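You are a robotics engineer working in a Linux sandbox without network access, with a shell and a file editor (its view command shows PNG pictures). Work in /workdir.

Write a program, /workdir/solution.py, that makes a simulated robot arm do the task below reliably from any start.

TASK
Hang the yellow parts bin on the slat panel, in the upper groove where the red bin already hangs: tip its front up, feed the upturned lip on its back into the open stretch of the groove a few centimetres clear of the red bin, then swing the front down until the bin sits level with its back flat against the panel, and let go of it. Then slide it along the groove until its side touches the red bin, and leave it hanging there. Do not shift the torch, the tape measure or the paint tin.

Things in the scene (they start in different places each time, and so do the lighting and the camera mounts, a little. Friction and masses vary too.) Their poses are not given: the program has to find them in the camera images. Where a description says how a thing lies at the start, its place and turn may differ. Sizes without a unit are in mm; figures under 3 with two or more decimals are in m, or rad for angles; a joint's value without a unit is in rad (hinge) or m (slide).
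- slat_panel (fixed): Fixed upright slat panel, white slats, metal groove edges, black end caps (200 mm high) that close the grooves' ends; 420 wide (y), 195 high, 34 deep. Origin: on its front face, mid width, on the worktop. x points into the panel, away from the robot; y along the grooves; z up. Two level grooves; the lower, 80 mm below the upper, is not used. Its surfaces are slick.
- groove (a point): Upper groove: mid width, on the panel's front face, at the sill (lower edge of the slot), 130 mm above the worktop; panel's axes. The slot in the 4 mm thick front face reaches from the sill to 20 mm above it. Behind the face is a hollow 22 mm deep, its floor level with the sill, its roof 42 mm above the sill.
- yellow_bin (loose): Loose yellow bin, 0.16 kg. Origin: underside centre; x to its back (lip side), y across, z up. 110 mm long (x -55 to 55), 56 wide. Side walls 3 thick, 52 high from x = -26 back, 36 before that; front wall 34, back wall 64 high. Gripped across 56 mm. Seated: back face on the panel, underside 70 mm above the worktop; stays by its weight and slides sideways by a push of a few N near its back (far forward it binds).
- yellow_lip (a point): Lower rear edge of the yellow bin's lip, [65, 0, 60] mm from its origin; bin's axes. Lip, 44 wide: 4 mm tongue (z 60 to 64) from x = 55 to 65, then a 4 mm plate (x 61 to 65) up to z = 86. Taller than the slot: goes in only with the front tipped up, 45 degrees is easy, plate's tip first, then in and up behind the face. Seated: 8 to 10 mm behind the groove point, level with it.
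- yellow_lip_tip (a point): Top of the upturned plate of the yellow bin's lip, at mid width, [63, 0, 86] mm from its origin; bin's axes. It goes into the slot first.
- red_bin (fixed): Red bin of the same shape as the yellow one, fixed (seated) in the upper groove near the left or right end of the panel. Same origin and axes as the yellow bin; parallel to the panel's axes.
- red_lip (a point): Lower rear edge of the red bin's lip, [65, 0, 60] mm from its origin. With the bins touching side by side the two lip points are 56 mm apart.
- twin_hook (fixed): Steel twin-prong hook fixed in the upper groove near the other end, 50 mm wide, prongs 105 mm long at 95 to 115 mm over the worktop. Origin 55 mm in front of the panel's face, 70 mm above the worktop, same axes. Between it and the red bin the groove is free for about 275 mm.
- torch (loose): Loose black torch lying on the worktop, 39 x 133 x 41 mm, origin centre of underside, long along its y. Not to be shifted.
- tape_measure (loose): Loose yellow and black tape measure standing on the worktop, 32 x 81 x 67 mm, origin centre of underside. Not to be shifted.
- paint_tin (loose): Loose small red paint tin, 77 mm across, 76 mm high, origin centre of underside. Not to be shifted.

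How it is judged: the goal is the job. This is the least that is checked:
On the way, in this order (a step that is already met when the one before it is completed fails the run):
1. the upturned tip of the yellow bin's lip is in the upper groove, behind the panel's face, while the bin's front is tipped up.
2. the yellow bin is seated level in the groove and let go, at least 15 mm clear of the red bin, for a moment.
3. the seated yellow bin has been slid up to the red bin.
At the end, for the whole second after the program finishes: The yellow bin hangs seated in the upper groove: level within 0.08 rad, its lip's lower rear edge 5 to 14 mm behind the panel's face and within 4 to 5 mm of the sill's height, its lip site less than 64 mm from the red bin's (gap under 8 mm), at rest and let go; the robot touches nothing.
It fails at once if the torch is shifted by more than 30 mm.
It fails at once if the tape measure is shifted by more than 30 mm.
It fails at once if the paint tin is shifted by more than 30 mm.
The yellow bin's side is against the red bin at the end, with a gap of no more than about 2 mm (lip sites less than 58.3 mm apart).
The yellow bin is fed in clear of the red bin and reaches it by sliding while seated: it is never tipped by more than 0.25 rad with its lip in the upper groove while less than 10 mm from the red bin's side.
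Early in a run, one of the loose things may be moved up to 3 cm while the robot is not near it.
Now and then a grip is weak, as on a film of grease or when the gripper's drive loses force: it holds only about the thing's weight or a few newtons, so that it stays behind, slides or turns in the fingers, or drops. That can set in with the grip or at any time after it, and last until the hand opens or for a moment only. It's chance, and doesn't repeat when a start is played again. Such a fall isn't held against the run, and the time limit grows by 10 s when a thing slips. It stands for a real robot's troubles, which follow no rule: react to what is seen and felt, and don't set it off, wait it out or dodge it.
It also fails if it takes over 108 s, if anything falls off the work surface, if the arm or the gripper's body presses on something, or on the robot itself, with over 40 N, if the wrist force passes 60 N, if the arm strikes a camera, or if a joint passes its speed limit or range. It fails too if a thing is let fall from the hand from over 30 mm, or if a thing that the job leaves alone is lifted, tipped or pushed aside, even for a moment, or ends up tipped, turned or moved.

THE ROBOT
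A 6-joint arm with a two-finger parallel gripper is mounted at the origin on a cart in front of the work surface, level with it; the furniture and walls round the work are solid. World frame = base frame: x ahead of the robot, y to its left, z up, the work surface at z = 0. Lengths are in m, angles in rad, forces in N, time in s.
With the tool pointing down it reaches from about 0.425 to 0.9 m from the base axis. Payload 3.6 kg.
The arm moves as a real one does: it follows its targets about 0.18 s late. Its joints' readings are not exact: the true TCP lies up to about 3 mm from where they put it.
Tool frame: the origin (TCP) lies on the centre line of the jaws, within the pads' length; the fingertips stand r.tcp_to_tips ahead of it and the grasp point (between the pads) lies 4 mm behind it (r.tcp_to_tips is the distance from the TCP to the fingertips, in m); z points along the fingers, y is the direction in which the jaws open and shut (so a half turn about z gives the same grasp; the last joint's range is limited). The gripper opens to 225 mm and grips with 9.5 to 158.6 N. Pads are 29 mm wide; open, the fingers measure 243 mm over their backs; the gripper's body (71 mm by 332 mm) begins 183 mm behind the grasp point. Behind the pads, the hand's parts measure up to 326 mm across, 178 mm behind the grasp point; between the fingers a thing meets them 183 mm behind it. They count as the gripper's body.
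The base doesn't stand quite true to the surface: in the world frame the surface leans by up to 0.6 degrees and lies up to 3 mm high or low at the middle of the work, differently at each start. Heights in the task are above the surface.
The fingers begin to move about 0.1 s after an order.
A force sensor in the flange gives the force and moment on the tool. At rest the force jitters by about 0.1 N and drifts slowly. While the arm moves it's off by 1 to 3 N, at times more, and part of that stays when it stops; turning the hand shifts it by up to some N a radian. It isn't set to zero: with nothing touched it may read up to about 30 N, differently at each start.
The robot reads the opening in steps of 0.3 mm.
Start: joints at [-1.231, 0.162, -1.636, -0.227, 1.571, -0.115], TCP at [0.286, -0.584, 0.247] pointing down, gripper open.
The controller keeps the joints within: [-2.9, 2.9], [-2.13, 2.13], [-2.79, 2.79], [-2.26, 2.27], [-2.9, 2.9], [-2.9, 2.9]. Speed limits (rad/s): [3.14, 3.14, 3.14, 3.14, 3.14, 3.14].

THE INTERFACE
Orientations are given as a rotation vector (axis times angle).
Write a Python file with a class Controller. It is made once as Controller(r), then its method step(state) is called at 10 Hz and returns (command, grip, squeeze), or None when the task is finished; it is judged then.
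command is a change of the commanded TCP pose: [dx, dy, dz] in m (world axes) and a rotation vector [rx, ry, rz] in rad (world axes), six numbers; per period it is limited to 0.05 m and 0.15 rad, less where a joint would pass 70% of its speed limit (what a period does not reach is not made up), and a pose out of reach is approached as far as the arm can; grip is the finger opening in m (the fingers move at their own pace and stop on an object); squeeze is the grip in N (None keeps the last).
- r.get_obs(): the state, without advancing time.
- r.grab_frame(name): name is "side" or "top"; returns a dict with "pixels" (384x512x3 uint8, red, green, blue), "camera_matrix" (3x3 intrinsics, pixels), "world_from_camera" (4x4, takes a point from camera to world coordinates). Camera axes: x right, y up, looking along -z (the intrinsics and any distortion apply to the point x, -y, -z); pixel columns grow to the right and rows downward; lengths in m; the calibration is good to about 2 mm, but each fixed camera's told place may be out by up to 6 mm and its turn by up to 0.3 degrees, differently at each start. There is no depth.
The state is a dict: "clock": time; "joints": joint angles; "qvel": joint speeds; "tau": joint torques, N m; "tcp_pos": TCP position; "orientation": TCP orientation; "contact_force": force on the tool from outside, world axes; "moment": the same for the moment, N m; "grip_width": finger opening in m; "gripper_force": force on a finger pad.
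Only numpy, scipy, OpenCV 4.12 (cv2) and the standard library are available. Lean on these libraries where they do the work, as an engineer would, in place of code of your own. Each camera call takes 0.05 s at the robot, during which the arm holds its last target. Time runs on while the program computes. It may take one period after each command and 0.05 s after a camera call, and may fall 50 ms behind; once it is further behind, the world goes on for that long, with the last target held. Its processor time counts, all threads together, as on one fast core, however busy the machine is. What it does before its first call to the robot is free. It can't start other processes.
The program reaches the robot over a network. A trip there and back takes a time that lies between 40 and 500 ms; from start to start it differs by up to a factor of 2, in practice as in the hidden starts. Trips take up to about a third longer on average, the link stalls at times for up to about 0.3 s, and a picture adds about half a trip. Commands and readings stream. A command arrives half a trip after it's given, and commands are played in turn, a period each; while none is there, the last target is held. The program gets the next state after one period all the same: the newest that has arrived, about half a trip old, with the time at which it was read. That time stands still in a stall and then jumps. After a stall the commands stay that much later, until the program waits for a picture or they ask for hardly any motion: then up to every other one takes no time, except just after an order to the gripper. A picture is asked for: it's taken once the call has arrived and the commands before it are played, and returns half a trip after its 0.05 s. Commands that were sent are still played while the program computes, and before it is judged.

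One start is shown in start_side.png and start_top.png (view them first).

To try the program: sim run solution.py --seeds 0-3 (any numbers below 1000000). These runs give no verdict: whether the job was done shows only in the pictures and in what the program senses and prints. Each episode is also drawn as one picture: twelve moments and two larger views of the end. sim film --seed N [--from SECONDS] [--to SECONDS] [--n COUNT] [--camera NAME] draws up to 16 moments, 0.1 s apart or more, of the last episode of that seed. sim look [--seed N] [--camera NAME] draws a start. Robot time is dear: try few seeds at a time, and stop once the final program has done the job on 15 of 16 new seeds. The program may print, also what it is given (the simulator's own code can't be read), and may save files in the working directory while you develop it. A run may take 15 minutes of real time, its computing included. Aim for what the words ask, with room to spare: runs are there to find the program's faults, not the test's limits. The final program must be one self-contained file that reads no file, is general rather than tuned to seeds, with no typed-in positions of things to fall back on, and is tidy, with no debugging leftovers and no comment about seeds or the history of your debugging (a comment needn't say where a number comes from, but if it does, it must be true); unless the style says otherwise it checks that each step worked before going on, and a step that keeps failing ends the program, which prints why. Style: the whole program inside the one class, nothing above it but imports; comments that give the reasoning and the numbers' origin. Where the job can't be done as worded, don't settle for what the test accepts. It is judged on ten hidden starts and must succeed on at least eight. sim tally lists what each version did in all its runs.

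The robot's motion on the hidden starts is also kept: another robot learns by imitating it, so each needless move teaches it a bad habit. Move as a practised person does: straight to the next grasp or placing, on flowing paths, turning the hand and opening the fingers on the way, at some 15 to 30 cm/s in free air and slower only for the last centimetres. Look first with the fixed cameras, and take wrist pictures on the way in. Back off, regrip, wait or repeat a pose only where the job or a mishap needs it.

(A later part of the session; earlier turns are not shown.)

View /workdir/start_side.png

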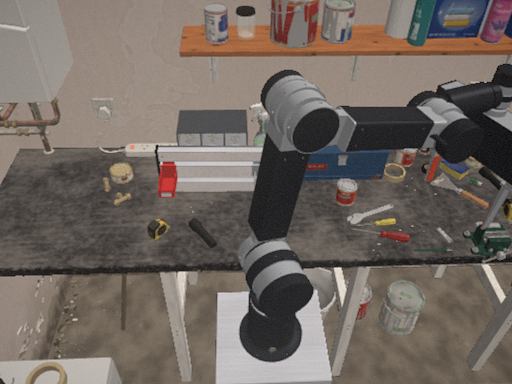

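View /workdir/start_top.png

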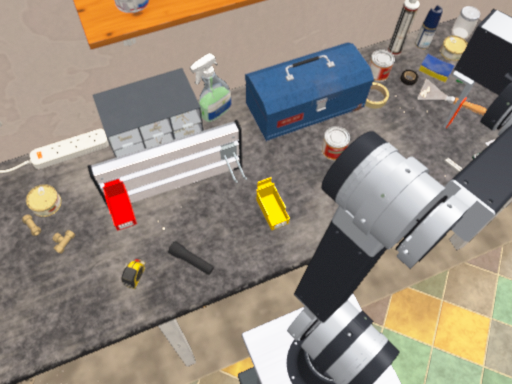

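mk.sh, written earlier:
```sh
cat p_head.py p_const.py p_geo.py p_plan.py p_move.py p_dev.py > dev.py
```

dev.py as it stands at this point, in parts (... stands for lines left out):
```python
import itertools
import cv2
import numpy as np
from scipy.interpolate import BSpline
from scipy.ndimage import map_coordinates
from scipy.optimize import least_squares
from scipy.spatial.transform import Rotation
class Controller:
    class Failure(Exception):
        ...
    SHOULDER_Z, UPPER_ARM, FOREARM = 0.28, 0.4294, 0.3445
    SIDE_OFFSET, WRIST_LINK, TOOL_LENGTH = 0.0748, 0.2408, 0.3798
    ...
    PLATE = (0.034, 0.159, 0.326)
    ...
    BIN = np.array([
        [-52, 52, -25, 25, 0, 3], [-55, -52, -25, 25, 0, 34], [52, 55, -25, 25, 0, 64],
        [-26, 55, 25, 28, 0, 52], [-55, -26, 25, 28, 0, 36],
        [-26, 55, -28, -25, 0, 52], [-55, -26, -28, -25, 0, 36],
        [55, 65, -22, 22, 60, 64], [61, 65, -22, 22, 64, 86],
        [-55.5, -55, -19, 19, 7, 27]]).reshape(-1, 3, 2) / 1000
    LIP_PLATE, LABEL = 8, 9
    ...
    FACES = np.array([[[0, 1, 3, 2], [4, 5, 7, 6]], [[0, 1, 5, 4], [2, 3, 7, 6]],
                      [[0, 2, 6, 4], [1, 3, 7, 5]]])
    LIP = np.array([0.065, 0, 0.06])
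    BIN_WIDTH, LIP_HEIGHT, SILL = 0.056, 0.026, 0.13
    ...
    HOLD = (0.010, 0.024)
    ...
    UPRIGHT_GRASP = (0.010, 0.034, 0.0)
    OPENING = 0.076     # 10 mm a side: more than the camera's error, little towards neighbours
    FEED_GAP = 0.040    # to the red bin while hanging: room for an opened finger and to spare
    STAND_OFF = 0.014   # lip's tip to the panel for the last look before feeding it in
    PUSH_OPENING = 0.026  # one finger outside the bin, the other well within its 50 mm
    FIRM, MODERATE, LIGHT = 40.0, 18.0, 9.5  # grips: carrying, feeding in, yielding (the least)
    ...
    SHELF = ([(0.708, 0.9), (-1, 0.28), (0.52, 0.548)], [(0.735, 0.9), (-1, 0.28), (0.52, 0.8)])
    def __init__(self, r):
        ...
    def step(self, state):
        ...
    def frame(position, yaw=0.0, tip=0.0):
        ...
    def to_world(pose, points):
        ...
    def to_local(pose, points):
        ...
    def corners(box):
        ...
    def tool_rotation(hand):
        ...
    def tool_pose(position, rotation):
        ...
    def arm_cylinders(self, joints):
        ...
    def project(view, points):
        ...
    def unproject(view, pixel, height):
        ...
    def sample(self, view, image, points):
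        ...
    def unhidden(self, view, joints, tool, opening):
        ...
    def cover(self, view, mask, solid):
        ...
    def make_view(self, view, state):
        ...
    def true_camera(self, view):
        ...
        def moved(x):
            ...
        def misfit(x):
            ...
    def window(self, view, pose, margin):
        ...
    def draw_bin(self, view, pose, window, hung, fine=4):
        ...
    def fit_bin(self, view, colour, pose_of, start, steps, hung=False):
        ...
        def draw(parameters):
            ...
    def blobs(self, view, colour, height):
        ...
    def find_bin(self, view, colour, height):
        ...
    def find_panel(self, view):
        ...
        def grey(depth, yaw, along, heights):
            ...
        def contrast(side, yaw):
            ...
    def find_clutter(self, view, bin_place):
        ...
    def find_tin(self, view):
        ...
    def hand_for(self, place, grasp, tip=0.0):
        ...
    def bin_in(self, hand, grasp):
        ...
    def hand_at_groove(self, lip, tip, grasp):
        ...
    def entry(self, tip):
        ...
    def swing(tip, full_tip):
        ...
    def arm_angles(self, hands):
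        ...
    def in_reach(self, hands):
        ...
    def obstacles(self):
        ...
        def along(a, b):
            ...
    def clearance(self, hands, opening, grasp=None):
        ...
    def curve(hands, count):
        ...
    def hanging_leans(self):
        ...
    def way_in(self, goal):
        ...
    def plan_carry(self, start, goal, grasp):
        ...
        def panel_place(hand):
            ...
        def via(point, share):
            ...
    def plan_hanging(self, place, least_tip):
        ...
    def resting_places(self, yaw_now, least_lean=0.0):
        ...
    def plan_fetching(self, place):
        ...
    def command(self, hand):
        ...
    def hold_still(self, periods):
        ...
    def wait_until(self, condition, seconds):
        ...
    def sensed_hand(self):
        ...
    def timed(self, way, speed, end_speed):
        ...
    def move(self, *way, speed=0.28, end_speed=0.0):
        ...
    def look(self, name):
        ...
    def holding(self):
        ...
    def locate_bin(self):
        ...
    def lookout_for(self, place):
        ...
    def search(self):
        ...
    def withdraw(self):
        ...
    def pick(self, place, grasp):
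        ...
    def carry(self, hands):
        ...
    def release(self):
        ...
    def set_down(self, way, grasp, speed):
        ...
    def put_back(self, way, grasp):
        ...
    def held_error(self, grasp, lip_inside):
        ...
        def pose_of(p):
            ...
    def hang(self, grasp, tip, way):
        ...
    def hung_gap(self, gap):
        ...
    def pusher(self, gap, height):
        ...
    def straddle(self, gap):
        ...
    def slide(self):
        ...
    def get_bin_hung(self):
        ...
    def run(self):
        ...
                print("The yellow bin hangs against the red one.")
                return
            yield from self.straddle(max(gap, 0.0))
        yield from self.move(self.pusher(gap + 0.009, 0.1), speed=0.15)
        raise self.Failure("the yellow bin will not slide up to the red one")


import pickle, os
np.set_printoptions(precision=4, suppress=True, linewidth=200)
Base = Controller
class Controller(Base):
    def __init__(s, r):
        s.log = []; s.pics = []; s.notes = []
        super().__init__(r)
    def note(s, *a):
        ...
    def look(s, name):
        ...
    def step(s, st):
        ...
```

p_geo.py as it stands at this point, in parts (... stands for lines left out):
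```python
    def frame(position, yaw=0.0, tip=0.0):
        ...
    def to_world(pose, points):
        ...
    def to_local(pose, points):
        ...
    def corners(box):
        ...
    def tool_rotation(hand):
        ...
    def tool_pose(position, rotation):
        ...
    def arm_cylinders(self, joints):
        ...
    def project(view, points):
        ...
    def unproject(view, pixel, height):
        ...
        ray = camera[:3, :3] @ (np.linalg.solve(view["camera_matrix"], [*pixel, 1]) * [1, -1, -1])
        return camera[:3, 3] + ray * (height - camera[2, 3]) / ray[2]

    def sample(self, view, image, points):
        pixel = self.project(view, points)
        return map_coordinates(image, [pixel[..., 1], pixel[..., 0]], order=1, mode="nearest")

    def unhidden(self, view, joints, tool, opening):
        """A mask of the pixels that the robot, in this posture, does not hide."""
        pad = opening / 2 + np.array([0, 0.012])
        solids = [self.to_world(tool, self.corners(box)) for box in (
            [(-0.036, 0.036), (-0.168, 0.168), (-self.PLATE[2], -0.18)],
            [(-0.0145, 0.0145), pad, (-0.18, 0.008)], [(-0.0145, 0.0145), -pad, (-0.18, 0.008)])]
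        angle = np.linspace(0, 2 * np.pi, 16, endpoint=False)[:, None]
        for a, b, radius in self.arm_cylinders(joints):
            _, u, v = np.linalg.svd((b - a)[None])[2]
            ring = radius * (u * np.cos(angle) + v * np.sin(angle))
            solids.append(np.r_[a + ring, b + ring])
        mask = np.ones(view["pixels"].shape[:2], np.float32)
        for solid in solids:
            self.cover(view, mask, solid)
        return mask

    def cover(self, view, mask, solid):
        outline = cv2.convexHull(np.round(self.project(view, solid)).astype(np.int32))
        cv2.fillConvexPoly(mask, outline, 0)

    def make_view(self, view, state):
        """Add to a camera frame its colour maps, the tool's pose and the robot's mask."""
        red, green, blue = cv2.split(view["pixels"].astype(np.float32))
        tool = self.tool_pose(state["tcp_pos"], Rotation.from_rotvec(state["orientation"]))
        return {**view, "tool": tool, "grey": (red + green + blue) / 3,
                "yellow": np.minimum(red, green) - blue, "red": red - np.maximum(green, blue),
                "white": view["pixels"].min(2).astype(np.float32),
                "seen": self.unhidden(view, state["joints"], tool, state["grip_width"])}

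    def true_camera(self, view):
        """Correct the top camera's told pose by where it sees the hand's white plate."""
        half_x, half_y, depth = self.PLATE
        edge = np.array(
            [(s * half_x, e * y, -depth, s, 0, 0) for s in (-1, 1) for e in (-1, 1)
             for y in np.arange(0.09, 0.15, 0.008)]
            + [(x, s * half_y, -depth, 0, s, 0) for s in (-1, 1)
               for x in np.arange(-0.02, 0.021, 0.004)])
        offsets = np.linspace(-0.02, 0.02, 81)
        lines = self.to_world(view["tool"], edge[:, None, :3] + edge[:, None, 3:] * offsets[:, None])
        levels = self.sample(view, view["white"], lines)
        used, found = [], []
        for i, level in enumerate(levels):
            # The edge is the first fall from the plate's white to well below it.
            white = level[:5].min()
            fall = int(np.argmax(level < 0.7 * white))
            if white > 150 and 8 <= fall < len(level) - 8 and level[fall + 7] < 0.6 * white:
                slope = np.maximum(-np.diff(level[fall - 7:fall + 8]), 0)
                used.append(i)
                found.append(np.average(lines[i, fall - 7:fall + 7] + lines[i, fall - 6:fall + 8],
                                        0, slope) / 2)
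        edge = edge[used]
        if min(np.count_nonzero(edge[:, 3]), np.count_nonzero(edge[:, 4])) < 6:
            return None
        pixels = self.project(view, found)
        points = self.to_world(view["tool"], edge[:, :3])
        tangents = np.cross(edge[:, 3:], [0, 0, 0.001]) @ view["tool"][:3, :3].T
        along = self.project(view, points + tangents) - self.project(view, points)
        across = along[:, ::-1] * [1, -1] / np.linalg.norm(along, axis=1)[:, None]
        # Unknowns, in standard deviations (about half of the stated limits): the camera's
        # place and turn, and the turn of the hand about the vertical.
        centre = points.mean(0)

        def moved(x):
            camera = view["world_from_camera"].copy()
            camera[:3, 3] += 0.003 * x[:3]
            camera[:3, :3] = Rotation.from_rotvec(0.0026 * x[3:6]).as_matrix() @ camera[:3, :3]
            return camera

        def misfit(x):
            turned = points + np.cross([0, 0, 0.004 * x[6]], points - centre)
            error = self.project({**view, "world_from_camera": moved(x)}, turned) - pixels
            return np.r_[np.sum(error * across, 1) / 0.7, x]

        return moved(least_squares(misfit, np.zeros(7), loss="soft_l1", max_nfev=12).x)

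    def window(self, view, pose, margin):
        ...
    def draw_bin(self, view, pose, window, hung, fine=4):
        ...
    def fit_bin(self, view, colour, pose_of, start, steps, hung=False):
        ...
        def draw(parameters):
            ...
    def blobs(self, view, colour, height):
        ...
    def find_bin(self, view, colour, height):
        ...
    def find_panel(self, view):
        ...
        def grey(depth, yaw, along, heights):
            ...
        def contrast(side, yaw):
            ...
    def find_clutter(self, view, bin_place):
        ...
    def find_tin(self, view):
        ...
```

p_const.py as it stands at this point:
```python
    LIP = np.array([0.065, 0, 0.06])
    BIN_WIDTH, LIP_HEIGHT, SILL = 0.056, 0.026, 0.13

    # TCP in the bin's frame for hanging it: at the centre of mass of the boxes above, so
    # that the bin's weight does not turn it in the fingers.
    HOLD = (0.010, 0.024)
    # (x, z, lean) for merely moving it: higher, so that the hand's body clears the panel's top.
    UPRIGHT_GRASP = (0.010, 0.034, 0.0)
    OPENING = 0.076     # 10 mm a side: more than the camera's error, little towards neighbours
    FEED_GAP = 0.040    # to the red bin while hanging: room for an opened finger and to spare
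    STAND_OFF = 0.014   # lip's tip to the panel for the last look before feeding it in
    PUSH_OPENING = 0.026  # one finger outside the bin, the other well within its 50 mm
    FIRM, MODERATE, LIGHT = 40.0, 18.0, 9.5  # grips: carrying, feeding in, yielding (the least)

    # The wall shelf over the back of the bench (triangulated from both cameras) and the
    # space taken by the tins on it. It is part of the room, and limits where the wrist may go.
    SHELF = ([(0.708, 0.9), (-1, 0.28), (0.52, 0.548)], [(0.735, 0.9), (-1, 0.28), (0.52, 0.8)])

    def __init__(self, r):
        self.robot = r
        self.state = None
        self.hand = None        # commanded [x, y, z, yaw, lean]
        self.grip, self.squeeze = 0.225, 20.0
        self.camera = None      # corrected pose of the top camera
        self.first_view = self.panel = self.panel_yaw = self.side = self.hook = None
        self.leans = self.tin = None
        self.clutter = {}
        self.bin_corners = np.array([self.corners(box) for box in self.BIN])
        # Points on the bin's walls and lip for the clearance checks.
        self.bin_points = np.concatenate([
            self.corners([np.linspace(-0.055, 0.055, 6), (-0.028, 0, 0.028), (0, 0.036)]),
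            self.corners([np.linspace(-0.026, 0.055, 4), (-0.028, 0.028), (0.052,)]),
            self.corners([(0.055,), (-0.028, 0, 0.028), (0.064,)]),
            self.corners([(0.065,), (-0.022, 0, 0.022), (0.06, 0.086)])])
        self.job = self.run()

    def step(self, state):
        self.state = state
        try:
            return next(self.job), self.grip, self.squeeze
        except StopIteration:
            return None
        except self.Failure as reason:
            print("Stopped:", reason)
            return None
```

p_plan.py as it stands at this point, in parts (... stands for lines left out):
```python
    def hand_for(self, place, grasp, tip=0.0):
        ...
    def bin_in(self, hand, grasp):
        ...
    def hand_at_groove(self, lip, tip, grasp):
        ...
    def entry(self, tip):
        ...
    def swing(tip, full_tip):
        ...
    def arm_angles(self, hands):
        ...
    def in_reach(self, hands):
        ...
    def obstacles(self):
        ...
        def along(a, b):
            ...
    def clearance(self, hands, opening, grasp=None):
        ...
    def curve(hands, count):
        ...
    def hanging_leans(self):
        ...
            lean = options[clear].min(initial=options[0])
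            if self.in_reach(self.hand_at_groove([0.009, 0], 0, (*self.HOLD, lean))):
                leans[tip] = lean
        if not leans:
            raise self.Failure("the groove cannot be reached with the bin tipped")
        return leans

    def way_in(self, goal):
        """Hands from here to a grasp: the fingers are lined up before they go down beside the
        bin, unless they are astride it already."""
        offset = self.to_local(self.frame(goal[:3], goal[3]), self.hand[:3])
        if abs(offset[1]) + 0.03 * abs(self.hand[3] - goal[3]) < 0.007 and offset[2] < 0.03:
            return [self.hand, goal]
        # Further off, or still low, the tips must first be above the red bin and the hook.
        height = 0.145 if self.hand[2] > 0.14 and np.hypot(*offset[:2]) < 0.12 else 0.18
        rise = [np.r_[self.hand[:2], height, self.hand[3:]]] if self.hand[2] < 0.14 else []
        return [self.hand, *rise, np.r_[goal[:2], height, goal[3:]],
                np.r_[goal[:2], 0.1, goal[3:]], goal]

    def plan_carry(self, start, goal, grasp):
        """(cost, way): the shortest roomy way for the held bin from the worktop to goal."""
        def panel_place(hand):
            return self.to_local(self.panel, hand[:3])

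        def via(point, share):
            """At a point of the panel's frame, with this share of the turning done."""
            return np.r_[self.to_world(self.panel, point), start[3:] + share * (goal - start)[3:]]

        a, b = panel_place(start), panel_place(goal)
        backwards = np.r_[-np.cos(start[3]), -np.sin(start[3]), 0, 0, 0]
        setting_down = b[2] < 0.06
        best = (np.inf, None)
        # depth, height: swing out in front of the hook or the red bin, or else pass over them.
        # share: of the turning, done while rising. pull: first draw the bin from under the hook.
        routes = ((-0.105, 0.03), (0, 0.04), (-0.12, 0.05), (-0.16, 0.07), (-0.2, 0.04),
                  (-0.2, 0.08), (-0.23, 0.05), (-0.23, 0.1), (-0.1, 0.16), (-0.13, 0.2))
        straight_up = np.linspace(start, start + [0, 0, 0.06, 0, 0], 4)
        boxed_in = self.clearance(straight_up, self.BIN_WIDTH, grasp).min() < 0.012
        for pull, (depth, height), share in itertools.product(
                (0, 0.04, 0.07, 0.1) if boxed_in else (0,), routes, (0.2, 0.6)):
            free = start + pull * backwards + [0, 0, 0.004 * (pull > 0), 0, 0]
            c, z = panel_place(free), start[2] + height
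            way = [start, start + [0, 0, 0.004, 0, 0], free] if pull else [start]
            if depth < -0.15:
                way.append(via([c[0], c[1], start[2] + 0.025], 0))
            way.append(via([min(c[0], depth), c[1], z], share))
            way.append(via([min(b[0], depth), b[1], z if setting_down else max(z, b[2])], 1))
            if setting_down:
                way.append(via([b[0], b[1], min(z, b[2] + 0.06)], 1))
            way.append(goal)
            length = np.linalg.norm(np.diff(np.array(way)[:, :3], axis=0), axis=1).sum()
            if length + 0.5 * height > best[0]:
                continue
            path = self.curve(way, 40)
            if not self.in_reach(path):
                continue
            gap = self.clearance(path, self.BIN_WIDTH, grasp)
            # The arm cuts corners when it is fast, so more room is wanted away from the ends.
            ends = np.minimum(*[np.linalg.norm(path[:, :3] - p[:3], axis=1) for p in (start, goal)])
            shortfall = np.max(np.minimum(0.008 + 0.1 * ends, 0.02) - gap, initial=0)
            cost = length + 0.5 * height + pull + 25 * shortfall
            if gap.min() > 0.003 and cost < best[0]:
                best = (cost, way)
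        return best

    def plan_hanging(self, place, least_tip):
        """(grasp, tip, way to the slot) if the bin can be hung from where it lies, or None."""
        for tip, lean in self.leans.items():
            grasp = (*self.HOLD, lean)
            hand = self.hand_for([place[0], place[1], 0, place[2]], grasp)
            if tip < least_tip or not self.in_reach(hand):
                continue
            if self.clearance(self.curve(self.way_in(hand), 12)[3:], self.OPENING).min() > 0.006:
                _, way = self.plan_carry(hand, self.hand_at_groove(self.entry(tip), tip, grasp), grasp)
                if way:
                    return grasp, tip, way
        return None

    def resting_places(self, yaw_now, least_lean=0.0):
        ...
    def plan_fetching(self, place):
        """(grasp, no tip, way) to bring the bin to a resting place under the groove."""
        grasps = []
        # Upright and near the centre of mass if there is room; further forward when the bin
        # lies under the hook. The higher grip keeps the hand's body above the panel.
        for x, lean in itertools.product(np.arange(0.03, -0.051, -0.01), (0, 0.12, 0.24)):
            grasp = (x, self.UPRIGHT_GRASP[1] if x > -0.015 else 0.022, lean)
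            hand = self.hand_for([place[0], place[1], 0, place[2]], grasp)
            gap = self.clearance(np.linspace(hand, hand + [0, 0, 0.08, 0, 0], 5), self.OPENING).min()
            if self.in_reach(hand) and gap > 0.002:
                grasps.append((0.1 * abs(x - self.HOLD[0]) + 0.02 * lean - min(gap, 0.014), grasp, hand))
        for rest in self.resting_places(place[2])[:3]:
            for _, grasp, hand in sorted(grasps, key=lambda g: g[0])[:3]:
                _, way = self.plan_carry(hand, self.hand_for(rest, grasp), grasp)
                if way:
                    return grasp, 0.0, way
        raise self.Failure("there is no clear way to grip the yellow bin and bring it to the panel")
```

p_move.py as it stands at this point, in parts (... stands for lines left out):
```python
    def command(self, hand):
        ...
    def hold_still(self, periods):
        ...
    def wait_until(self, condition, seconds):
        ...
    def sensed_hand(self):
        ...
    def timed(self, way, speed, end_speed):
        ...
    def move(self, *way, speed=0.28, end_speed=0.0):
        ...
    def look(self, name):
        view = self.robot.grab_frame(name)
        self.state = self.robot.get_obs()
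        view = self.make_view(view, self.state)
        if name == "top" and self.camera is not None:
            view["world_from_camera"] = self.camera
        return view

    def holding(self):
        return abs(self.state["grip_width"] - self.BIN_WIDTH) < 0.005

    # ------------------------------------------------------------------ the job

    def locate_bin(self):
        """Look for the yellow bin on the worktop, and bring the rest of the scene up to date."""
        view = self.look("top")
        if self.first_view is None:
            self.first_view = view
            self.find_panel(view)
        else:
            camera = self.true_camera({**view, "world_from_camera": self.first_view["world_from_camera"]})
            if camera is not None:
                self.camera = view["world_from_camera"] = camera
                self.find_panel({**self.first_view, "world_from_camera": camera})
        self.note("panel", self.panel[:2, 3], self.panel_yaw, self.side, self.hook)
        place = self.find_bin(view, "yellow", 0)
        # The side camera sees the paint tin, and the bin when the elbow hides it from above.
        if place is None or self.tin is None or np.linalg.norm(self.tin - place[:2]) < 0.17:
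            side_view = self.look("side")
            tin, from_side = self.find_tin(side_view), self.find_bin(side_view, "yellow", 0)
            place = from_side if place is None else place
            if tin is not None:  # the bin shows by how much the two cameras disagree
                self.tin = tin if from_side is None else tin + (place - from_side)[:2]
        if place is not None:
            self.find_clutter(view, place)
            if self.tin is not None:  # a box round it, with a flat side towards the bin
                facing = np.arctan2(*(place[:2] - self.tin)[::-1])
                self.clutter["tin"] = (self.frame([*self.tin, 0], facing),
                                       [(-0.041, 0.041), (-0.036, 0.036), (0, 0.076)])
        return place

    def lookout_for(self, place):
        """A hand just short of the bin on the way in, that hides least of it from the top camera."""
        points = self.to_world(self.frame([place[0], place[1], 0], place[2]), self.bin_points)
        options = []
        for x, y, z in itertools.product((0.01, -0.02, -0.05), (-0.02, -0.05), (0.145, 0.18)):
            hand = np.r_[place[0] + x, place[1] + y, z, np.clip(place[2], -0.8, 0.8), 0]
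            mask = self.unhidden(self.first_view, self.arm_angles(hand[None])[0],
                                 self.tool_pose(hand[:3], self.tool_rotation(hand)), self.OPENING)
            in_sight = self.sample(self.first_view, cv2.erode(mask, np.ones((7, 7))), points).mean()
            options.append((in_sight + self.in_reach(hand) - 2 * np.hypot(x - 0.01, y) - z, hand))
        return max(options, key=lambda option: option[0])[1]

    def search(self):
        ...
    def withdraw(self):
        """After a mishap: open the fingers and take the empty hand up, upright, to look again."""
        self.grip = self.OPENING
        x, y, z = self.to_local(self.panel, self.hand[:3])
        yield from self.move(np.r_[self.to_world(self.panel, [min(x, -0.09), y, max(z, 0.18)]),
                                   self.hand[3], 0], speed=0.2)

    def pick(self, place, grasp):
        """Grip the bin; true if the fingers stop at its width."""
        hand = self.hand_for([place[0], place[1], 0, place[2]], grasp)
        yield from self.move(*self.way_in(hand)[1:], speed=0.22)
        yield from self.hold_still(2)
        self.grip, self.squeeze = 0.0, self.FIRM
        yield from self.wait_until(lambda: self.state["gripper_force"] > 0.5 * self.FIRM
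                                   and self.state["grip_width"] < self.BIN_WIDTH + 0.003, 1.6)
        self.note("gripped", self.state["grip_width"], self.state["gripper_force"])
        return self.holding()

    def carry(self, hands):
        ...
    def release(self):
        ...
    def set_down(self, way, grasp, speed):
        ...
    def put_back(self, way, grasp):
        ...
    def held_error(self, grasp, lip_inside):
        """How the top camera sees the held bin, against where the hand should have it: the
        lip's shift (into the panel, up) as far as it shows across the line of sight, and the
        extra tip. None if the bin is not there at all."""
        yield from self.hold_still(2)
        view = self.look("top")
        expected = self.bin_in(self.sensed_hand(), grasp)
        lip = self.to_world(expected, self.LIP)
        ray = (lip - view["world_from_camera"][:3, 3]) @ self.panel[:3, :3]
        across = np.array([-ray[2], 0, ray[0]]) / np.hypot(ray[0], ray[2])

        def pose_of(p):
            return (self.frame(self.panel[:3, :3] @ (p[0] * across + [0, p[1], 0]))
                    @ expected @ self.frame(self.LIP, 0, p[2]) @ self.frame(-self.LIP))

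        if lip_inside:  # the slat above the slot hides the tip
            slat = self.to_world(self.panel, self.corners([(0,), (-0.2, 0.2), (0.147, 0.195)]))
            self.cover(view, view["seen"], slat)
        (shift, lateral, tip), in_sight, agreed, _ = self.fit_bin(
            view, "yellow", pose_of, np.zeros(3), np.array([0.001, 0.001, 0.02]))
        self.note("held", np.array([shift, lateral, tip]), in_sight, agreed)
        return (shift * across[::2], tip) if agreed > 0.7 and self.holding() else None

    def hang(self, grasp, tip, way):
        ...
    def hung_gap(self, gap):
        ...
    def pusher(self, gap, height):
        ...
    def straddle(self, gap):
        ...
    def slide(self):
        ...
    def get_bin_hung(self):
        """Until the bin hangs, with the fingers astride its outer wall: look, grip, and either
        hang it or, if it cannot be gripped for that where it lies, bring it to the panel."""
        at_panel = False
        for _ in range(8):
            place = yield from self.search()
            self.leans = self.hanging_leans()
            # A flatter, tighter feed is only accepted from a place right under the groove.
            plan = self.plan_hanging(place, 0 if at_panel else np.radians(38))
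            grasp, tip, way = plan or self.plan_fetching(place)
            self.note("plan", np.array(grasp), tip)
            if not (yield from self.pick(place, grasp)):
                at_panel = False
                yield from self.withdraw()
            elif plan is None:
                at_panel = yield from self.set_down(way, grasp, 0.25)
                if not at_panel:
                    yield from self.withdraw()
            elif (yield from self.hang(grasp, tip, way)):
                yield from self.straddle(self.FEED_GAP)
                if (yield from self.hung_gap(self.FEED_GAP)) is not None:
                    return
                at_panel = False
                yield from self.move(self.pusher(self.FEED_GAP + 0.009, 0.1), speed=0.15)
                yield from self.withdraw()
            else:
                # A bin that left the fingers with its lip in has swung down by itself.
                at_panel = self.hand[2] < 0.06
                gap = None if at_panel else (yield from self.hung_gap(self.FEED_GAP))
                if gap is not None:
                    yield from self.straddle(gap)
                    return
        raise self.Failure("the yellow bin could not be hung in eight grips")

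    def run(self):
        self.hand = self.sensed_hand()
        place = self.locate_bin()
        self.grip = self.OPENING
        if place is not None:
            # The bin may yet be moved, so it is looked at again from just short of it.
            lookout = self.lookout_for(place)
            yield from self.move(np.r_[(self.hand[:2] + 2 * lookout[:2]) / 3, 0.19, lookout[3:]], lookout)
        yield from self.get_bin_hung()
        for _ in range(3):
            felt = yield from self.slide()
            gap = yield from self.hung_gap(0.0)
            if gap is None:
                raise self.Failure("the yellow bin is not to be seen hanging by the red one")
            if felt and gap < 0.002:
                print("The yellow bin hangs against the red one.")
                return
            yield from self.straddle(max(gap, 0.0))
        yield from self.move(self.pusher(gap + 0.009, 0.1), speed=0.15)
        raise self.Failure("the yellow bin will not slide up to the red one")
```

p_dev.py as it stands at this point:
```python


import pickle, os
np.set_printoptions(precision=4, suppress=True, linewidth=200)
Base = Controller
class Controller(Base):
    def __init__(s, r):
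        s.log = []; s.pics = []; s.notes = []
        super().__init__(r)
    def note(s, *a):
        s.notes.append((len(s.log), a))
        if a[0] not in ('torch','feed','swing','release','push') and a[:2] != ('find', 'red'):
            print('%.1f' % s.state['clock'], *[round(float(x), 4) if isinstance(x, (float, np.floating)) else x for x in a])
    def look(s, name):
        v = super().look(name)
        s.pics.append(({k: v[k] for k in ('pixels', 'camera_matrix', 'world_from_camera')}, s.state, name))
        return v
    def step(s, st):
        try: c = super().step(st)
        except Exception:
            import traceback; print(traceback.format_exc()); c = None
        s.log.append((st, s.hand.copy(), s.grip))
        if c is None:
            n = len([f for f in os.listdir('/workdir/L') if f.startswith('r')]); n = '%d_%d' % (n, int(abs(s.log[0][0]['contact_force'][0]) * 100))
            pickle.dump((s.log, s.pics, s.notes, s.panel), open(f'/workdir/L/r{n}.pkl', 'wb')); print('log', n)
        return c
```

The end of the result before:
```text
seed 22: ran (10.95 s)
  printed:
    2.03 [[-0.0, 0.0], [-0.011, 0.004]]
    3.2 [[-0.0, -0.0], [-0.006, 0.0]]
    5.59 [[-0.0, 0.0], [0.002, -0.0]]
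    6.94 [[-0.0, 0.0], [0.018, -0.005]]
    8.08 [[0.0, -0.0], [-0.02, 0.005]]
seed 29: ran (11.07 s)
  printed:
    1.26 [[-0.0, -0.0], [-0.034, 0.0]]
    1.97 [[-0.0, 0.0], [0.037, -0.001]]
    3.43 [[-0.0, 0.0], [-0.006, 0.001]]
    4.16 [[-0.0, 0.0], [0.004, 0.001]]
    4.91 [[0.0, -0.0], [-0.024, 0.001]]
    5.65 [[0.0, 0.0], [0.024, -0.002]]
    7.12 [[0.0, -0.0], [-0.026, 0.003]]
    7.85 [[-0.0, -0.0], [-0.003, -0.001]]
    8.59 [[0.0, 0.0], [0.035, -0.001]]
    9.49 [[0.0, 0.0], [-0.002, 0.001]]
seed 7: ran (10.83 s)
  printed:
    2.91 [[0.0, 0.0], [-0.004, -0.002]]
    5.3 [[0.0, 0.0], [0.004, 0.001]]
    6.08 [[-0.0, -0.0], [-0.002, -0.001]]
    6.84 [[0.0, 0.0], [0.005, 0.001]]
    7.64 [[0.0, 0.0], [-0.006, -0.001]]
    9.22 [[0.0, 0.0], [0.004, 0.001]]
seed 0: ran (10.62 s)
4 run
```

```bash
cd /workdir; cat p_head.py p_const.py p_geo.py p_plan.py p_move.py > pr.py; cat >> pr.py <<'E'
Base=Controller
class Controller(Base):
    def note(s,*a):pass
    def run(s):
        s.hand=s.sensed_hand();p=s.locate_bin();s.grip=.076;h=s.lookout_for(p);h[2]=.145;last=None;o=[]
        H=list(s.timed([s.hand,np.r_[(s.hand[:2]+2*h[:2])/3,.19,h[3:]],h],.28,0))+[h]*12
        for i,x in enumerate(H):
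            yield s.command(x)
            if i%3==2 and i>4:
                q=s.find_bin(s.look('side'),'yellow',0)
                if q is not None:
                    last=q if last is None else last
                    o.append('%.1f d%.0f:%s'%(s.state['clock'],1e3*np.linalg.norm(s.state['tcp_pos']-[*p[:2],0]),((q-last)[:2]*1e3).round().astype(int)))
        print(' '.join(o))
E
sim run pr.py --seeds 22,29,7,20 | grep -v -e drawn -e peaks
```

```text
seed 22: ran (13.05 s, 1.11 s of it while the program computed)
  printed:
    2.3 d446:[0 0] 3.2 d382:[0 0] 4.1 d318:[0 0] 5.1 d251:[0 0] 6.0 d197:[ 17 -10] 6.9 d157:[ 17 -11] 7.9 d147:[ 17 -10] 8.8 d147:[ 17 -10] 9.7 d147:[ 17 -10] 10.6 d147:[ 17 -10] 11.5 d147:[ 17 -10]
seed 29: ran (10.57 s, 1.14 s of it while the program computed)
  printed:
    1.7 d454:[0 0] 2.5 d402:[0 0] 3.1 d350:[0 0] 3.9 d293:[0 0] 4.6 d239:[-9 28] 5.3 d190:[-9 28] 6.0 d156:[-9 28] 6.7 d148:[-9 28] 7.3 d148:[-9 28] 8.0 d148:[-9 28] 8.8 d148:[-9 28]
seed 7: ran (10.85 s, 1.12 s of it while the program computed)
  printed:
    1.9 d463:[0 0] 2.6 d416:[0 0] 3.3 d360:[0 0] 4.0 d306:[0 0] 4.8 d245:[-14  -7] 5.5 d194:[-14  -7] 6.2 d166:[-14  -7] 7.0 d162:[-14  -7] 7.7 d162:[-14  -7] 8.4 d162:[-14  -7] 9.2 d162:[-14  -7]
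seed 20: ran (11.67 s, 1.27 s of it while the program computed)
  printed:
    1.8 d486:[0 0] 2.6 d439:[0 0] 3.4 d390:[ -1 -24] 4.1 d338:[ -1 -24] 4.8 d283:[ -1 -24] 5.6 d229:[ -1 -24] 6.3 d183:[ -1 -24] 7.0 d157:[ -1 -24] 7.8 d154:[ -1 -24] 8.5 d154:[ -1 -24] 9.3 d154:[ -1 -24] 10.0 d154:[ -1 -24]
4 run
```

```bash
cd /workdir; cat > t6.py <<'E'
exec(open('dev.py').read().split('import pickle, os')[0])
import pickle,time,glob
np.set_printoptions(precision=4,suppress=True,linewidth=200)
c=Controller(None);c.note=lambda *a:None;out=[]
for r in(5,6,9,10):
    l,pics,notes,P=pickle.load(open(glob.glob(f'L/r{r}_*')[0],'rb'))
    for k,i0,i1 in(('top',0,2),('side',1,3 if r!=10 else 4)):
        v0=c.make_view(*pics[i0][:2]);v=c.make_view(pics[i1][0]|{'world_from_camera':v0['world_from_camera']},pics[i1][1]);T=c.true_camera(v)
        print(r,k,pics[i1][2],c.find_bin(v0,'yellow',0),None if T is None else c.find_bin(v0|{'world_from_camera':T},'yellow',0))
    out.append(cv2.resize(v['pixels'][20:240,200:440,::-1],None,fx=3,fy=3))
cv2.imwrite('z.png',np.vstack([np.hstack(out[:2]),np.hstack(out[2:])]))
for F,st in pickle.load(open('L/ex1.pkl','rb'))[1]:
    v=c.make_view(F['side'],st);T=c.true_camera(v)
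    print(None if T is None else c.unproject({**v,'world_from_camera':T},c.project(v,[.5,0,0]),0)*1e3)
E
python3 t6.py
```

View /workdir/z.png

```text
5 top top [ 0.5101 -0.2054 -0.3041] [ 0.5097 -0.1984 -0.2985]
5 side side [ 0.5062 -0.1992 -0.2981] [ 0.5066 -0.1992 -0.296 ]
6 top top [ 0.5407 -0.226   0.1083] [ 0.5396 -0.2245  0.11  ]
6 side side [ 0.537  -0.2202  0.105 ] [ 0.5169 -0.2162  0.1188]
9 top top [ 0.5254 -0.2307  0.1263] [ 0.5265 -0.2381  0.128 ]
9 side side [ 0.521  -0.2302  0.119 ] [ 0.5272 -0.2377  0.121 ]
10 top top [ 0.4567 -0.0106 -0.1482] [ 0.4553 -0.0094 -0.1478]
10 side side None None
[510.715   -6.4622   0.    ]
[511.0457  -7.0164   0.    ]
[501.9495  -3.0649   0.    ]
None
[514.9567  -6.5871   0.    ]
[515.5531  -5.8434   0.    ]
None
```

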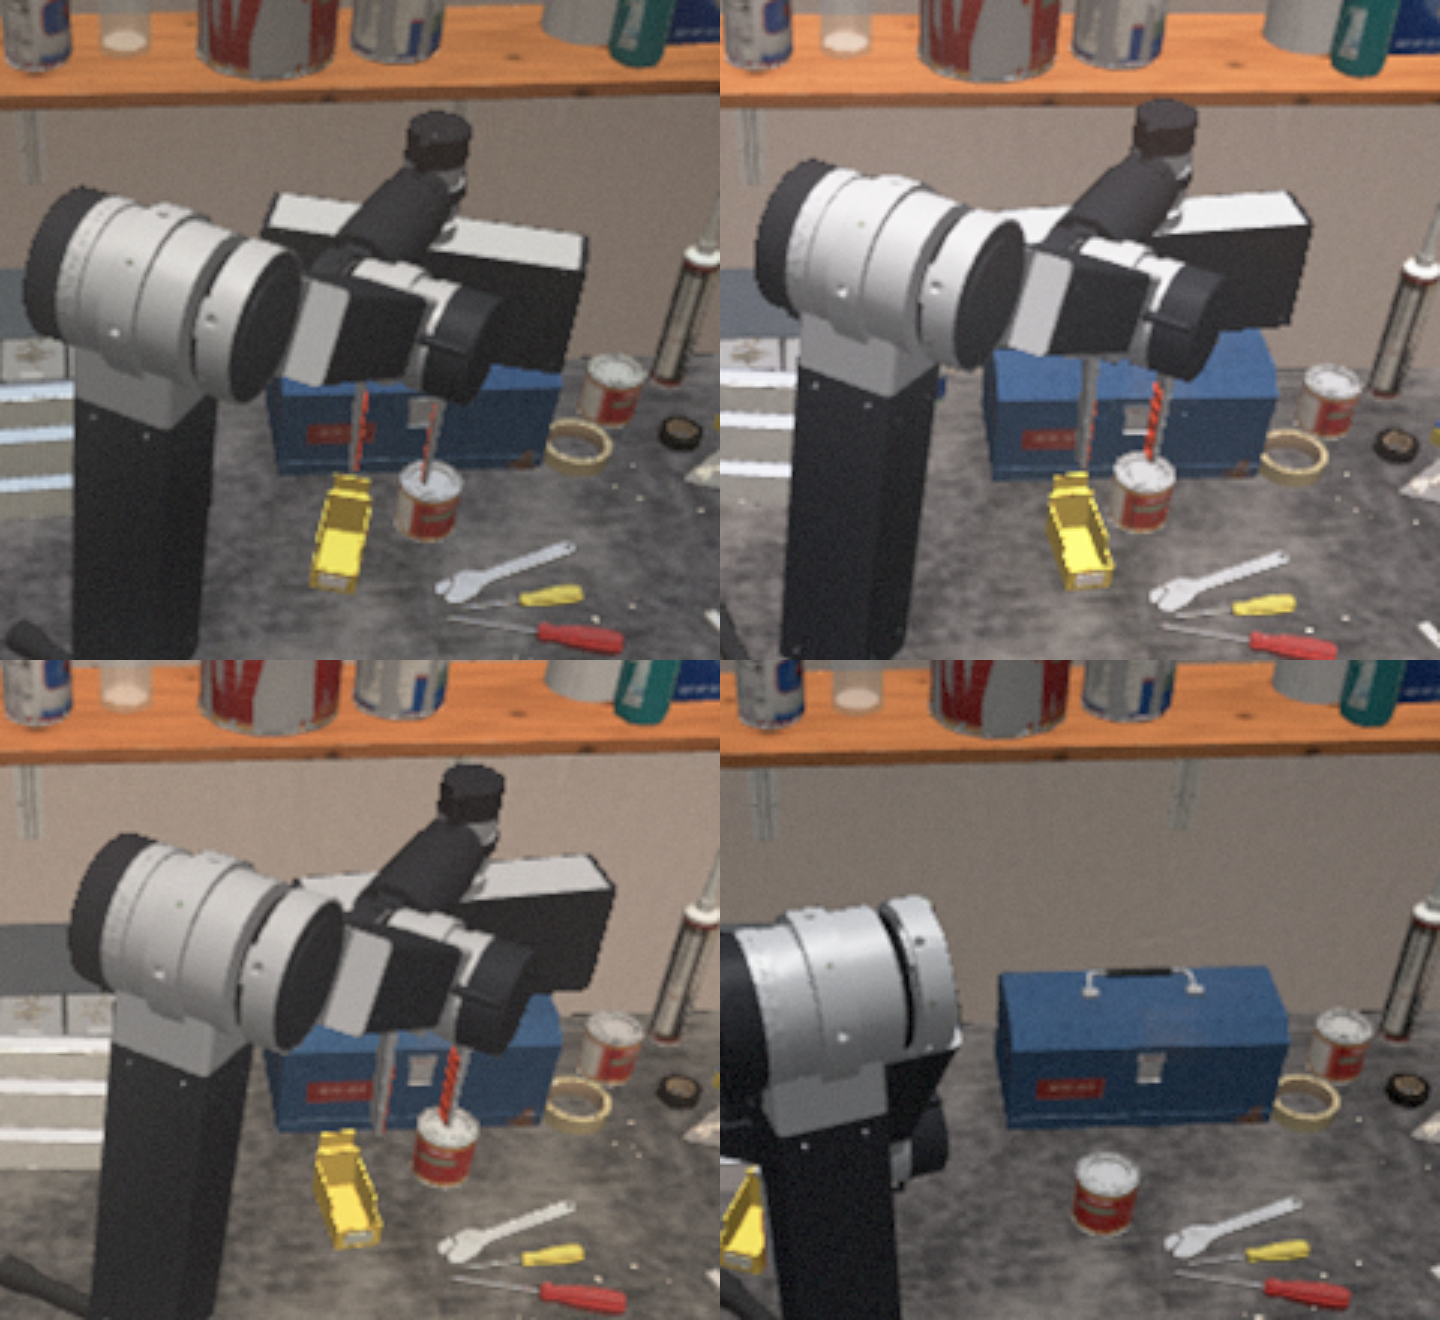

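```bash
cd /workdir; python3 - <<'E'
s=open('p_geo.py').read()
a=s.index("    def unhidden");b=s.index("    def cover(")
s=s[:a]+'''    def unhidden(self, view, joints, tool, opening):
        """Masks of the pixels not hidden by the arm, and by neither arm nor hand."""
        past_arm = np.ones(view["pixels"].shape[:2], np.float32)
        angle = np.linspace(0, 2 * np.pi, 16, endpoint=False)[:, None]
        for a, b, radius in self.arm_cylinders(joints):
            _, u, v = np.linalg.svd((b - a)[None])[2]
            ring = radius * (u * np.cos(angle) + v * np.sin(angle))
            self.cover(view, past_arm, np.r_[a + ring, b + ring])
        seen, pad = past_arm.copy(), opening / 2 + np.array([0, 0.012])
        for box in ([(-0.036, 0.036), (-0.168, 0.168), (-self.PLATE[2], -0.18)],
                    [(-0.0145, 0.0145), pad, (-0.18, 0.008)],
                    [(-0.0145, 0.0145), -pad, (-0.18, 0.008)]):
            self.cover(view, seen, self.to_world(tool, self.corners(box)))
        return past_arm, seen

'''+s[b:]
s=s.replace('''        return {**view, "tool": tool,''','''        past_arm, seen = self.unhidden(view, state["joints"], tool, state["grip_width"])
        return {**view, "told": view["world_from_camera"], "tool": tool,
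               ''').replace('''"seen": self.unhidden(view, state["joints"], tool, state["grip_width"])}''','''"past_arm": past_arm, "seen": seen}''')
s=s.replace('''        """Correct the top camera's told pose by where it sees the hand's white plate."""
''','''        """The camera's pose, corrected by where it sees the edges of the hand's white plate;
        None if too little of them is in sight. The told pose alone can be 1 cm out at the bin."""
        view = {**view, "world_from_camera": view["told"]}
''')
s=s.replace('''        levels = self.sample(view, view["white"], lines)
''','''        in_sight = self.sample(view, view["past_arm"], lines).min(1) > 0.5
        edge, lines = edge[in_sight], lines[in_sight]
        levels = self.sample(view, view["white"], lines)
''').replace("        used, found = [], []","        used, found = [], []").replace("edge = edge[used]","edge = edge[np.array(used, int)]")
open('p_geo.py','w').write(s)

s=open('p_const.py').read()
s=s.replace("self.camera = None      # corrected pose of the top camera","self.cameras = {}       # corrected poses")
s=s.replace("    STAND_OFF =","    OVER_RIM = 0.078    # TCP height at which the fingertips just clear the bin's walls\n    STAND_OFF =")
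open('p_const.py','w').write(s)

s=open('p_plan.py').read()
a=s.index("    def way_in");b=s.index("    def plan_carry")
s=s[:a]+'''    def way_in(self, goal):
        """(clearance, way) from here to a grasp. The fingers are lined up before they go down
        beside the bin, at the lowest height at which that can be done."""
        def at(hand, height):
            return np.r_[hand[:2], height, hand[3:]]

        here, ways = self.hand, []
        offset = self.to_local(self.frame(goal[:3], goal[3]), here[:3])
        distance, turn = np.hypot(*offset[:2]), abs(here[3] - goal[3])
        if distance < 0.08 and turn < 0.3 and here[2] < 0.14:
            if abs(offset[1]) + 0.03 * turn < 0.007:
                ways.append([here, goal])
            height = max(here[2], self.OVER_RIM)
            rise = [at(here, height - 0.006), at(here, height)] if here[2] < height - 0.01 else []
            ways.append([here, *rise, at(goal, height), at(goal, height - 0.008), goal])
        # From further off, the tips must be above the red bin and the hook.
        height = 0.145 if here[2] > 0.14 and distance < 0.12 else 0.18
        rise = [at(here, 0.1), at(here, height)] if here[2] < 0.1 else []
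        ways.append([here, *rise, at(goal, height), at(goal, 0.1), goal])
        gaps = [self.clearance(self.curve(way, 20)[2:], self.OPENING).min() for way in ways]
        return max(zip(gaps, ways), key=lambda option: min(option[0], 0.006))

'''+s[b:]
s=s.replace("if self.clearance(self.curve(self.way_in(hand), 12)[3:], self.OPENING).min() > 0.006:","if self.way_in(hand)[0] > 0.006:")
s=s.replace('''            gap = self.clearance(np.linspace(hand, hand + [0, 0, 0.08, 0, 0], 5), self.OPENING).min()
            if self.in_reach(hand) and gap > 0.002:
''','''            gap = self.way_in(hand)[0] if self.in_reach(hand) else 0
            if gap > 0.002:
''')
s=s.replace("                grasps.append((0.1 * abs(x - self.HOLD[0]) + 0.02 * lean - min(gap, 0.014), grasp, hand))\n","""                grasps.append((0.1 * abs(x - self.HOLD[0]) + 0.02 * lean - min(gap, 0.014), grasp, hand))
            if gap > 0.014:  # roomy, and the rest are only further from the centre of mass
                break
""").replace("itertools.product(np.arange(0.03, -0.051, -0.01), (0, 0.12, 0.24))","itertools.product((0.01, 0, 0.02, -0.01, 0.03, -0.02, -0.03, -0.04, -0.05),\n                                         (0, 0.12, 0.24))")
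s=s.replace("if gap.min() > 0.003 and","if gap.min() > min(0.003, gap[0] - 0.001) and")
s+='''
    def plan_grip(self, place, at_panel):
        """(grasp, tip, way): to hang the bin straight away if the arm can, else (with no tip)
        to fetch it. A flat, tight feed is only taken from a place right under the groove."""
        self.leans = self.hanging_leans()
        plan = (self.plan_hanging(place, 0 if at_panel else np.radians(38))
                or self.plan_fetching(place) or self.plan_hanging(place, 0))
        if plan is None:
            raise self.Failure("there is no clear way to grip the yellow bin and take it to the panel")
        self.note("plan", np.array(plan[0]), plan[1])
        return plan
'''
s=s.replace('''        raise self.Failure("there is no clear way to grip the yellow bin and bring it to the panel")''','        return None').replace("resting place under the groove.\"\"\"\n        grasps","resting place under the groove, or None.\"\"\"\n        grasps")
open('p_plan.py','w').write(s)

s=open('p_move.py').read()
a=s.index("    def look(");b=s.index("    def holding")
s=s[:a]+'''    def look(self, name, calibrate=False):
        view = self.robot.grab_frame(name)
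        self.state = self.robot.get_obs()
        view = self.make_view(view, self.state)
        camera = self.true_camera(view) if calibrate else None
        if camera is not None:
            self.cameras[name] = camera
        view["world_from_camera"] = self.cameras.get(name, view["told"])
        return view

'''+s[b:]
a=s.index('        view = self.look("top")\n        if self.first_view');b=s.index('        self.note("panel"')
s=s[:a]+'''        view = self.look("top", calibrate=True)
        # The first picture, with the arm out of the way, shows the panel best.
        self.first_view = {**(self.first_view or view), "world_from_camera": view["world_from_camera"]}
        self.find_panel(self.first_view)
'''+s[b:]
a=s.index('            side_view = self.look("side")');b=s.index('        if place is not None:\n            self.find_clutter')
s=s[:a]+'''            side_view = self.look("side", calibrate=True)
            place = self.find_bin(side_view, "yellow", 0) if place is None else place
            tin = self.find_tin(side_view)
            self.tin = self.tin if tin is None else tin
'''+s[b:]
s=s.replace('''            mask = self.unhidden(self.first_view, self.arm_angles(hand[None])[0],
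                                 self.tool''','''            _, mask = self.unhidden(self.first_view, self.arm_angles(hand[None])[0],
                                    self.tool''')
s=s.replace("self.way_in(hand)[1:]","self.way_in(hand)[1][1:]")
s=s.replace('''    def pick(self''','''    def last_look(self, place, grasp):
        """The bin can still be moved until the hand is right at it, and a finger would then
        land on its wall. So stop just over the rim, upright if there is room (a leaning hand
        hides the bin), and return the bin's new place if it or the room round it has changed."""
        hand = self.hand_for([place[0], place[1], 0, place[2]], grasp)
        gap, way = self.way_in(np.r_[hand[:2], self.OVER_RIM, hand[3], 0])
        if gap < 0.01:
            gap, way = self.way_in(np.r_[hand[:2], self.OVER_RIM, hand[3:]])
        yield from self.move(*way[1:])
        yield from self.hold_still(1)
        now = self.locate_bin()
        if now is None or (np.all(abs(now - place) < [0.005, 0.004, 0.06]) and self.way_in(hand)[0] > 0.002):
            return None
        return now

    def pick(self''')
a=s.index("        for _ in range(8):");b=s.index("            if not (yield from self.pick(")
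s=s[:a]+'''        for attempt in range(8):
            place = yield from self.search()
            grasp, tip, way = self.plan_grip(place, at_panel)
            moved = (yield from self.last_look(place, grasp)) if attempt == 0 else None
            if moved is not None:
                place = moved
                grasp, tip, way = self.plan_grip(place, at_panel)
'''+s[b:]
s=s.replace("elif plan is None:","elif not tip:")
open('p_move.py','w').write(s)
E
sed -i "s/def look(s, name):/def look(s, name, **k):/; s/super().look(name)/super().look(name, **k)/; s/'pixels', 'camera_matrix', 'world_from_camera')/'pixels', 'camera_matrix', 'world_from_camera', 'told')/" p_dev.py; sh mk.sh; python3 t6.py;  sim run dev.py --seeds 6,7,22,30 | grep -v drawn
```

```text
5 top top [ 0.5101 -0.2054 -0.3041] [ 0.5097 -0.1984 -0.2985]
5 side side [ 0.5062 -0.1992 -0.2981] [ 0.5069 -0.1991 -0.296 ]
6 top top [ 0.5407 -0.226   0.1083] [ 0.5396 -0.2245  0.1098]
6 side side [ 0.537  -0.2202  0.105 ] [ 0.5362 -0.227   0.1034]
9 top top [ 0.5254 -0.2307  0.1263] [ 0.5265 -0.2382  0.1281]
9 side side [ 0.521  -0.2302  0.119 ] [ 0.5292 -0.2365  0.1192]
10 top top [ 0.4567 -0.0106 -0.1482] [ 0.4553 -0.0094 -0.1478]
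10 side side None None
[510.8851  -6.3607   0.    ]
[513.9718  -6.761    0.    ]
[511.238   -4.4671   0.    ]
None
None
None
None
seed 6: ran (33.34 s, 1.62 s of it while the program computed)
  peaks (forces smoothed over 0.04 s; joint_speed as a share of its limit): {'wrist_N': 23.38, 'joint_speed': 0.43}
  printed:
    0.3 panel [0.5841 0.3799] -0.0408 -1 0.333
    0.3 find yellow [ 0.4567 -0.0106 -0.1482] 1.0 0.9415 [334, 1351]
    0.8 tin 102.5035 0.52 -0.244
    4.6 panel [0.5847 0.3802] -0.04 -1 0.332
    4.6 find yellow [ 0.4812 -0.0127 -0.1501] 0.8867 0.9299 [286, 1023]
    4.6 plan [-0.05   0.022  0.   ] 0.0
    7.2 panel [0.5798 0.3776] -0.0402 -1 0.331
    7.2 find yellow [ 0.4766 -0.015  -0.1309] 0.3525 0.9554 [49, 219]
    7.2 find yellow [0.3942 0.3261 2.7867] 1.0 0.1199 [417, 464]
    7.8 find yellow [ 0.4802 -0.0138 -0.1622] 0.3363 0.9372 [19, 96]
    7.8 tin 97.4789 0.508 -0.244
    9.5 gripped 0.056 40.0097
    14.6 panel [0.5852 0.3764] -0.0398 -1 0.333
    14.6 find yellow [ 0.4928  0.1924 -0.345 ] 0.7057 0.9473 [172, 740]
    14.6 plan [0.01   0.024  0.4363] 0.7854
    17.1 gripped 0.056 38.6817
    20.4 held [ 0.0022 -0.0006  0.0064] 0.9118 0.906
    22.8 held [ 0.0017 -0.0002 -0.0062] 0.7713 0.9057
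    28.3 hung -0.0017 0.0414 0.842 0.924
    30.2 red True 0.003
    31.9 hung -0.0015 0.0 0.9199 0.9201
    The yellow bin hangs against the red one.
    log 12_693
seed 7: ran (26.74 s, 0.81 s of it while the program computed)
  peaks (forces smoothed over 0.04 s; joint_speed as a share of its limit): {'wrist_N': 11.11, 'joint_speed': 0.43}
  printed:
    0.2 panel [0.6189 0.026 ] -0.1038 1 0.331
    0.2 find yellow [ 0.533  -0.2282  0.1072] 0.9961 0.9451 [637, 1943]
    0.7 tin 134.7905 0.6 -0.316
    3.8 panel [0.6243 0.0285] -0.101 1 0.331
    3.8 find yellow [ 0.5392 -0.2253  0.1079] 0.9942 0.9379 [500, 1748]
    4.3 tin 151.6027 0.6 -0.32
    4.3 plan [0.01   0.024  0.5061] 0.733
    6.3 panel [0.622  0.0277] -0.1001 1 0.331
    6.3 find yellow [0.3918 0.3512 2.8144] 1.0 0.1896 [708, 717]
    6.8 find yellow [ 0.5226 -0.2343  0.1046] 0.972 0.8185 [276, 784]
    6.8 tin 133.9327 0.596 -0.328
    6.8 plan [0.01   0.024  0.5061] 0.733
    9.8 gripped 0.056 39.8176
    13.6 held [-0.0026 -0.0005 -0.0072] 0.9125 0.9294
    16.0 held [-0.0002  0.0005 -0.0494] 0.7321 0.9303
    21.8 hung -0.0019 0.0392 0.4776 0.9223
    23.7 red True 0.003
    25.3 hung -0.0017 0.0002 0.7533 0.9429
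    The yellow bin hangs against the red one.
    log 11_369
seed 22: ran (39.27 s, 1.31 s of it while the program computed)
  peaks (forces smoothed over 0.04 s; joint_speed as a share of its limit): {'wrist_N': 17.77, 'joint_speed': 0.43}
  printed:
    0.4 panel [0.6027 0.3301] 0.0565 -1 0.331
    0.4 find yellow [ 0.5124 -0.2001 -0.3024] 1.0 0.9327 [369, 1482]
    1.0 tin 103.6832 0.568 -0.32
    4.2 panel [0.6006 0.3303] 0.0593 -1 0.331
    4.2 find yellow [ 0.5119 -0.1998 -0.2999] 0.9843 0.9334 [337, 1368]
    5.1 tin 104.5936 0.568 -0.32
    5.1 plan [0.01  0.034 0.   ] 0.0
    7.1 panel [0.5965 0.3304] 0.0585 -1 0.33
    7.1 find yellow [0.3954 0.3286 2.3717] 1.0 0.1214 [478, 501]
    7.1 find yellow [ 0.5233 -0.2067 -0.3497] 0.1345 0.907 [80, 157]
    7.8 find yellow [ 0.5258 -0.2096 -0.2987] 0.9908 0.8766 [187, 582]
    7.8 tin 108.2729 0.568 -0.316
    7.8 plan [0.01  0.024 0.384] 0.6807
    10.5 gripped 0.056 39.9068
    14.7 held [-0.0062  0.001   0.0048] 0.9356 0.9343
    14.7 SLIP
    20.0 panel [0.6036 0.3282] 0.0573 -1 0.331
    20.0 find yellow [ 0.525   0.1958 -0.3915] 0.6965 0.9381 [194, 694]
    20.0 plan [0.01   0.024  0.5061] 0.7854
    22.6 gripped 0.056 39.8969
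    25.4 held [-0.0045 -0.0001 -0.0064] 0.932 0.9377
    28.0 held [ 0.0007 -0.0001 -0.0281] 0.7288 0.9391
    34.0 hung -0.0019 0.0413 0.8495 0.9253
    36.0 red True 0.003
    37.8 hung -0.0015 -0.0002 0.9366 0.9008
    The yellow bin hangs against the red one.
    log 13_571
seed 30: ran (34.39 s, 1.58 s of it while the program computed)
  peaks (forces smoothed over 0.04 s; joint_speed as a share of its limit): {'wrist_N': 21.38, 'joint_speed': 0.43}
  printed:
    0.3 panel [0.5163 0.2327] 0.039 -1 0.327
    0.3 find yellow [ 0.4242 -0.0335  0.4315] 1.0 0.9489 [402, 1436]
    0.8 tin 105.9174 0.488 -0.248
    4.6 panel [0.5203 0.233 ] 0.0406 -1 0.328
    4.6 find yellow [ 0.4457 -0.0225  0.4305] 0.9694 0.9556 [320, 1270]
    4.6 plan [0.03  0.034 0.   ] 0.0
    7.1 panel [0.518  0.2321] 0.0409 -1 0.328
    7.1 find yellow [ 0.4432 -0.0236  0.428 ] 0.5379 0.9609 [224, 569]
    8.8 gripped 0.056 39.8175
    9.7 LOST
    11.4 panel [0.5205 0.2309] 0.0418 -1 0.329
    11.4 find yellow [ 0.4433 -0.01    0.3443] 0.6241 0.9645 [218, 931]
    11.4 plan [0.01  0.034 0.   ] 0.0
    14.3 gripped 0.056 38.0807
    17.0 panel [0.5198 0.2321] 0.0408 -1 0.329
    17.0 find yellow [0.4446 0.0572 0.1771] 0.5837 0.9871 [116, 509]
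    17.0 plan [0.01   0.024  0.1571] 0.6283
    18.9 gripped 0.056 39.7788
    21.4 held [-0.0036 -0.0009 -0.0232] 0.8836 0.93
    24.2 held [ 0.0021  0.0003 -0.0767] 0.7408 0.9402
    29.3 hung -0.0019 0.0398 0.8495 0.9314
    31.2 red True 0.003
    33.0 hung -0.0018 -0.0002 0.9338 0.9262
    The yellow bin hangs against the red one.
    log 14_300
4 run
```

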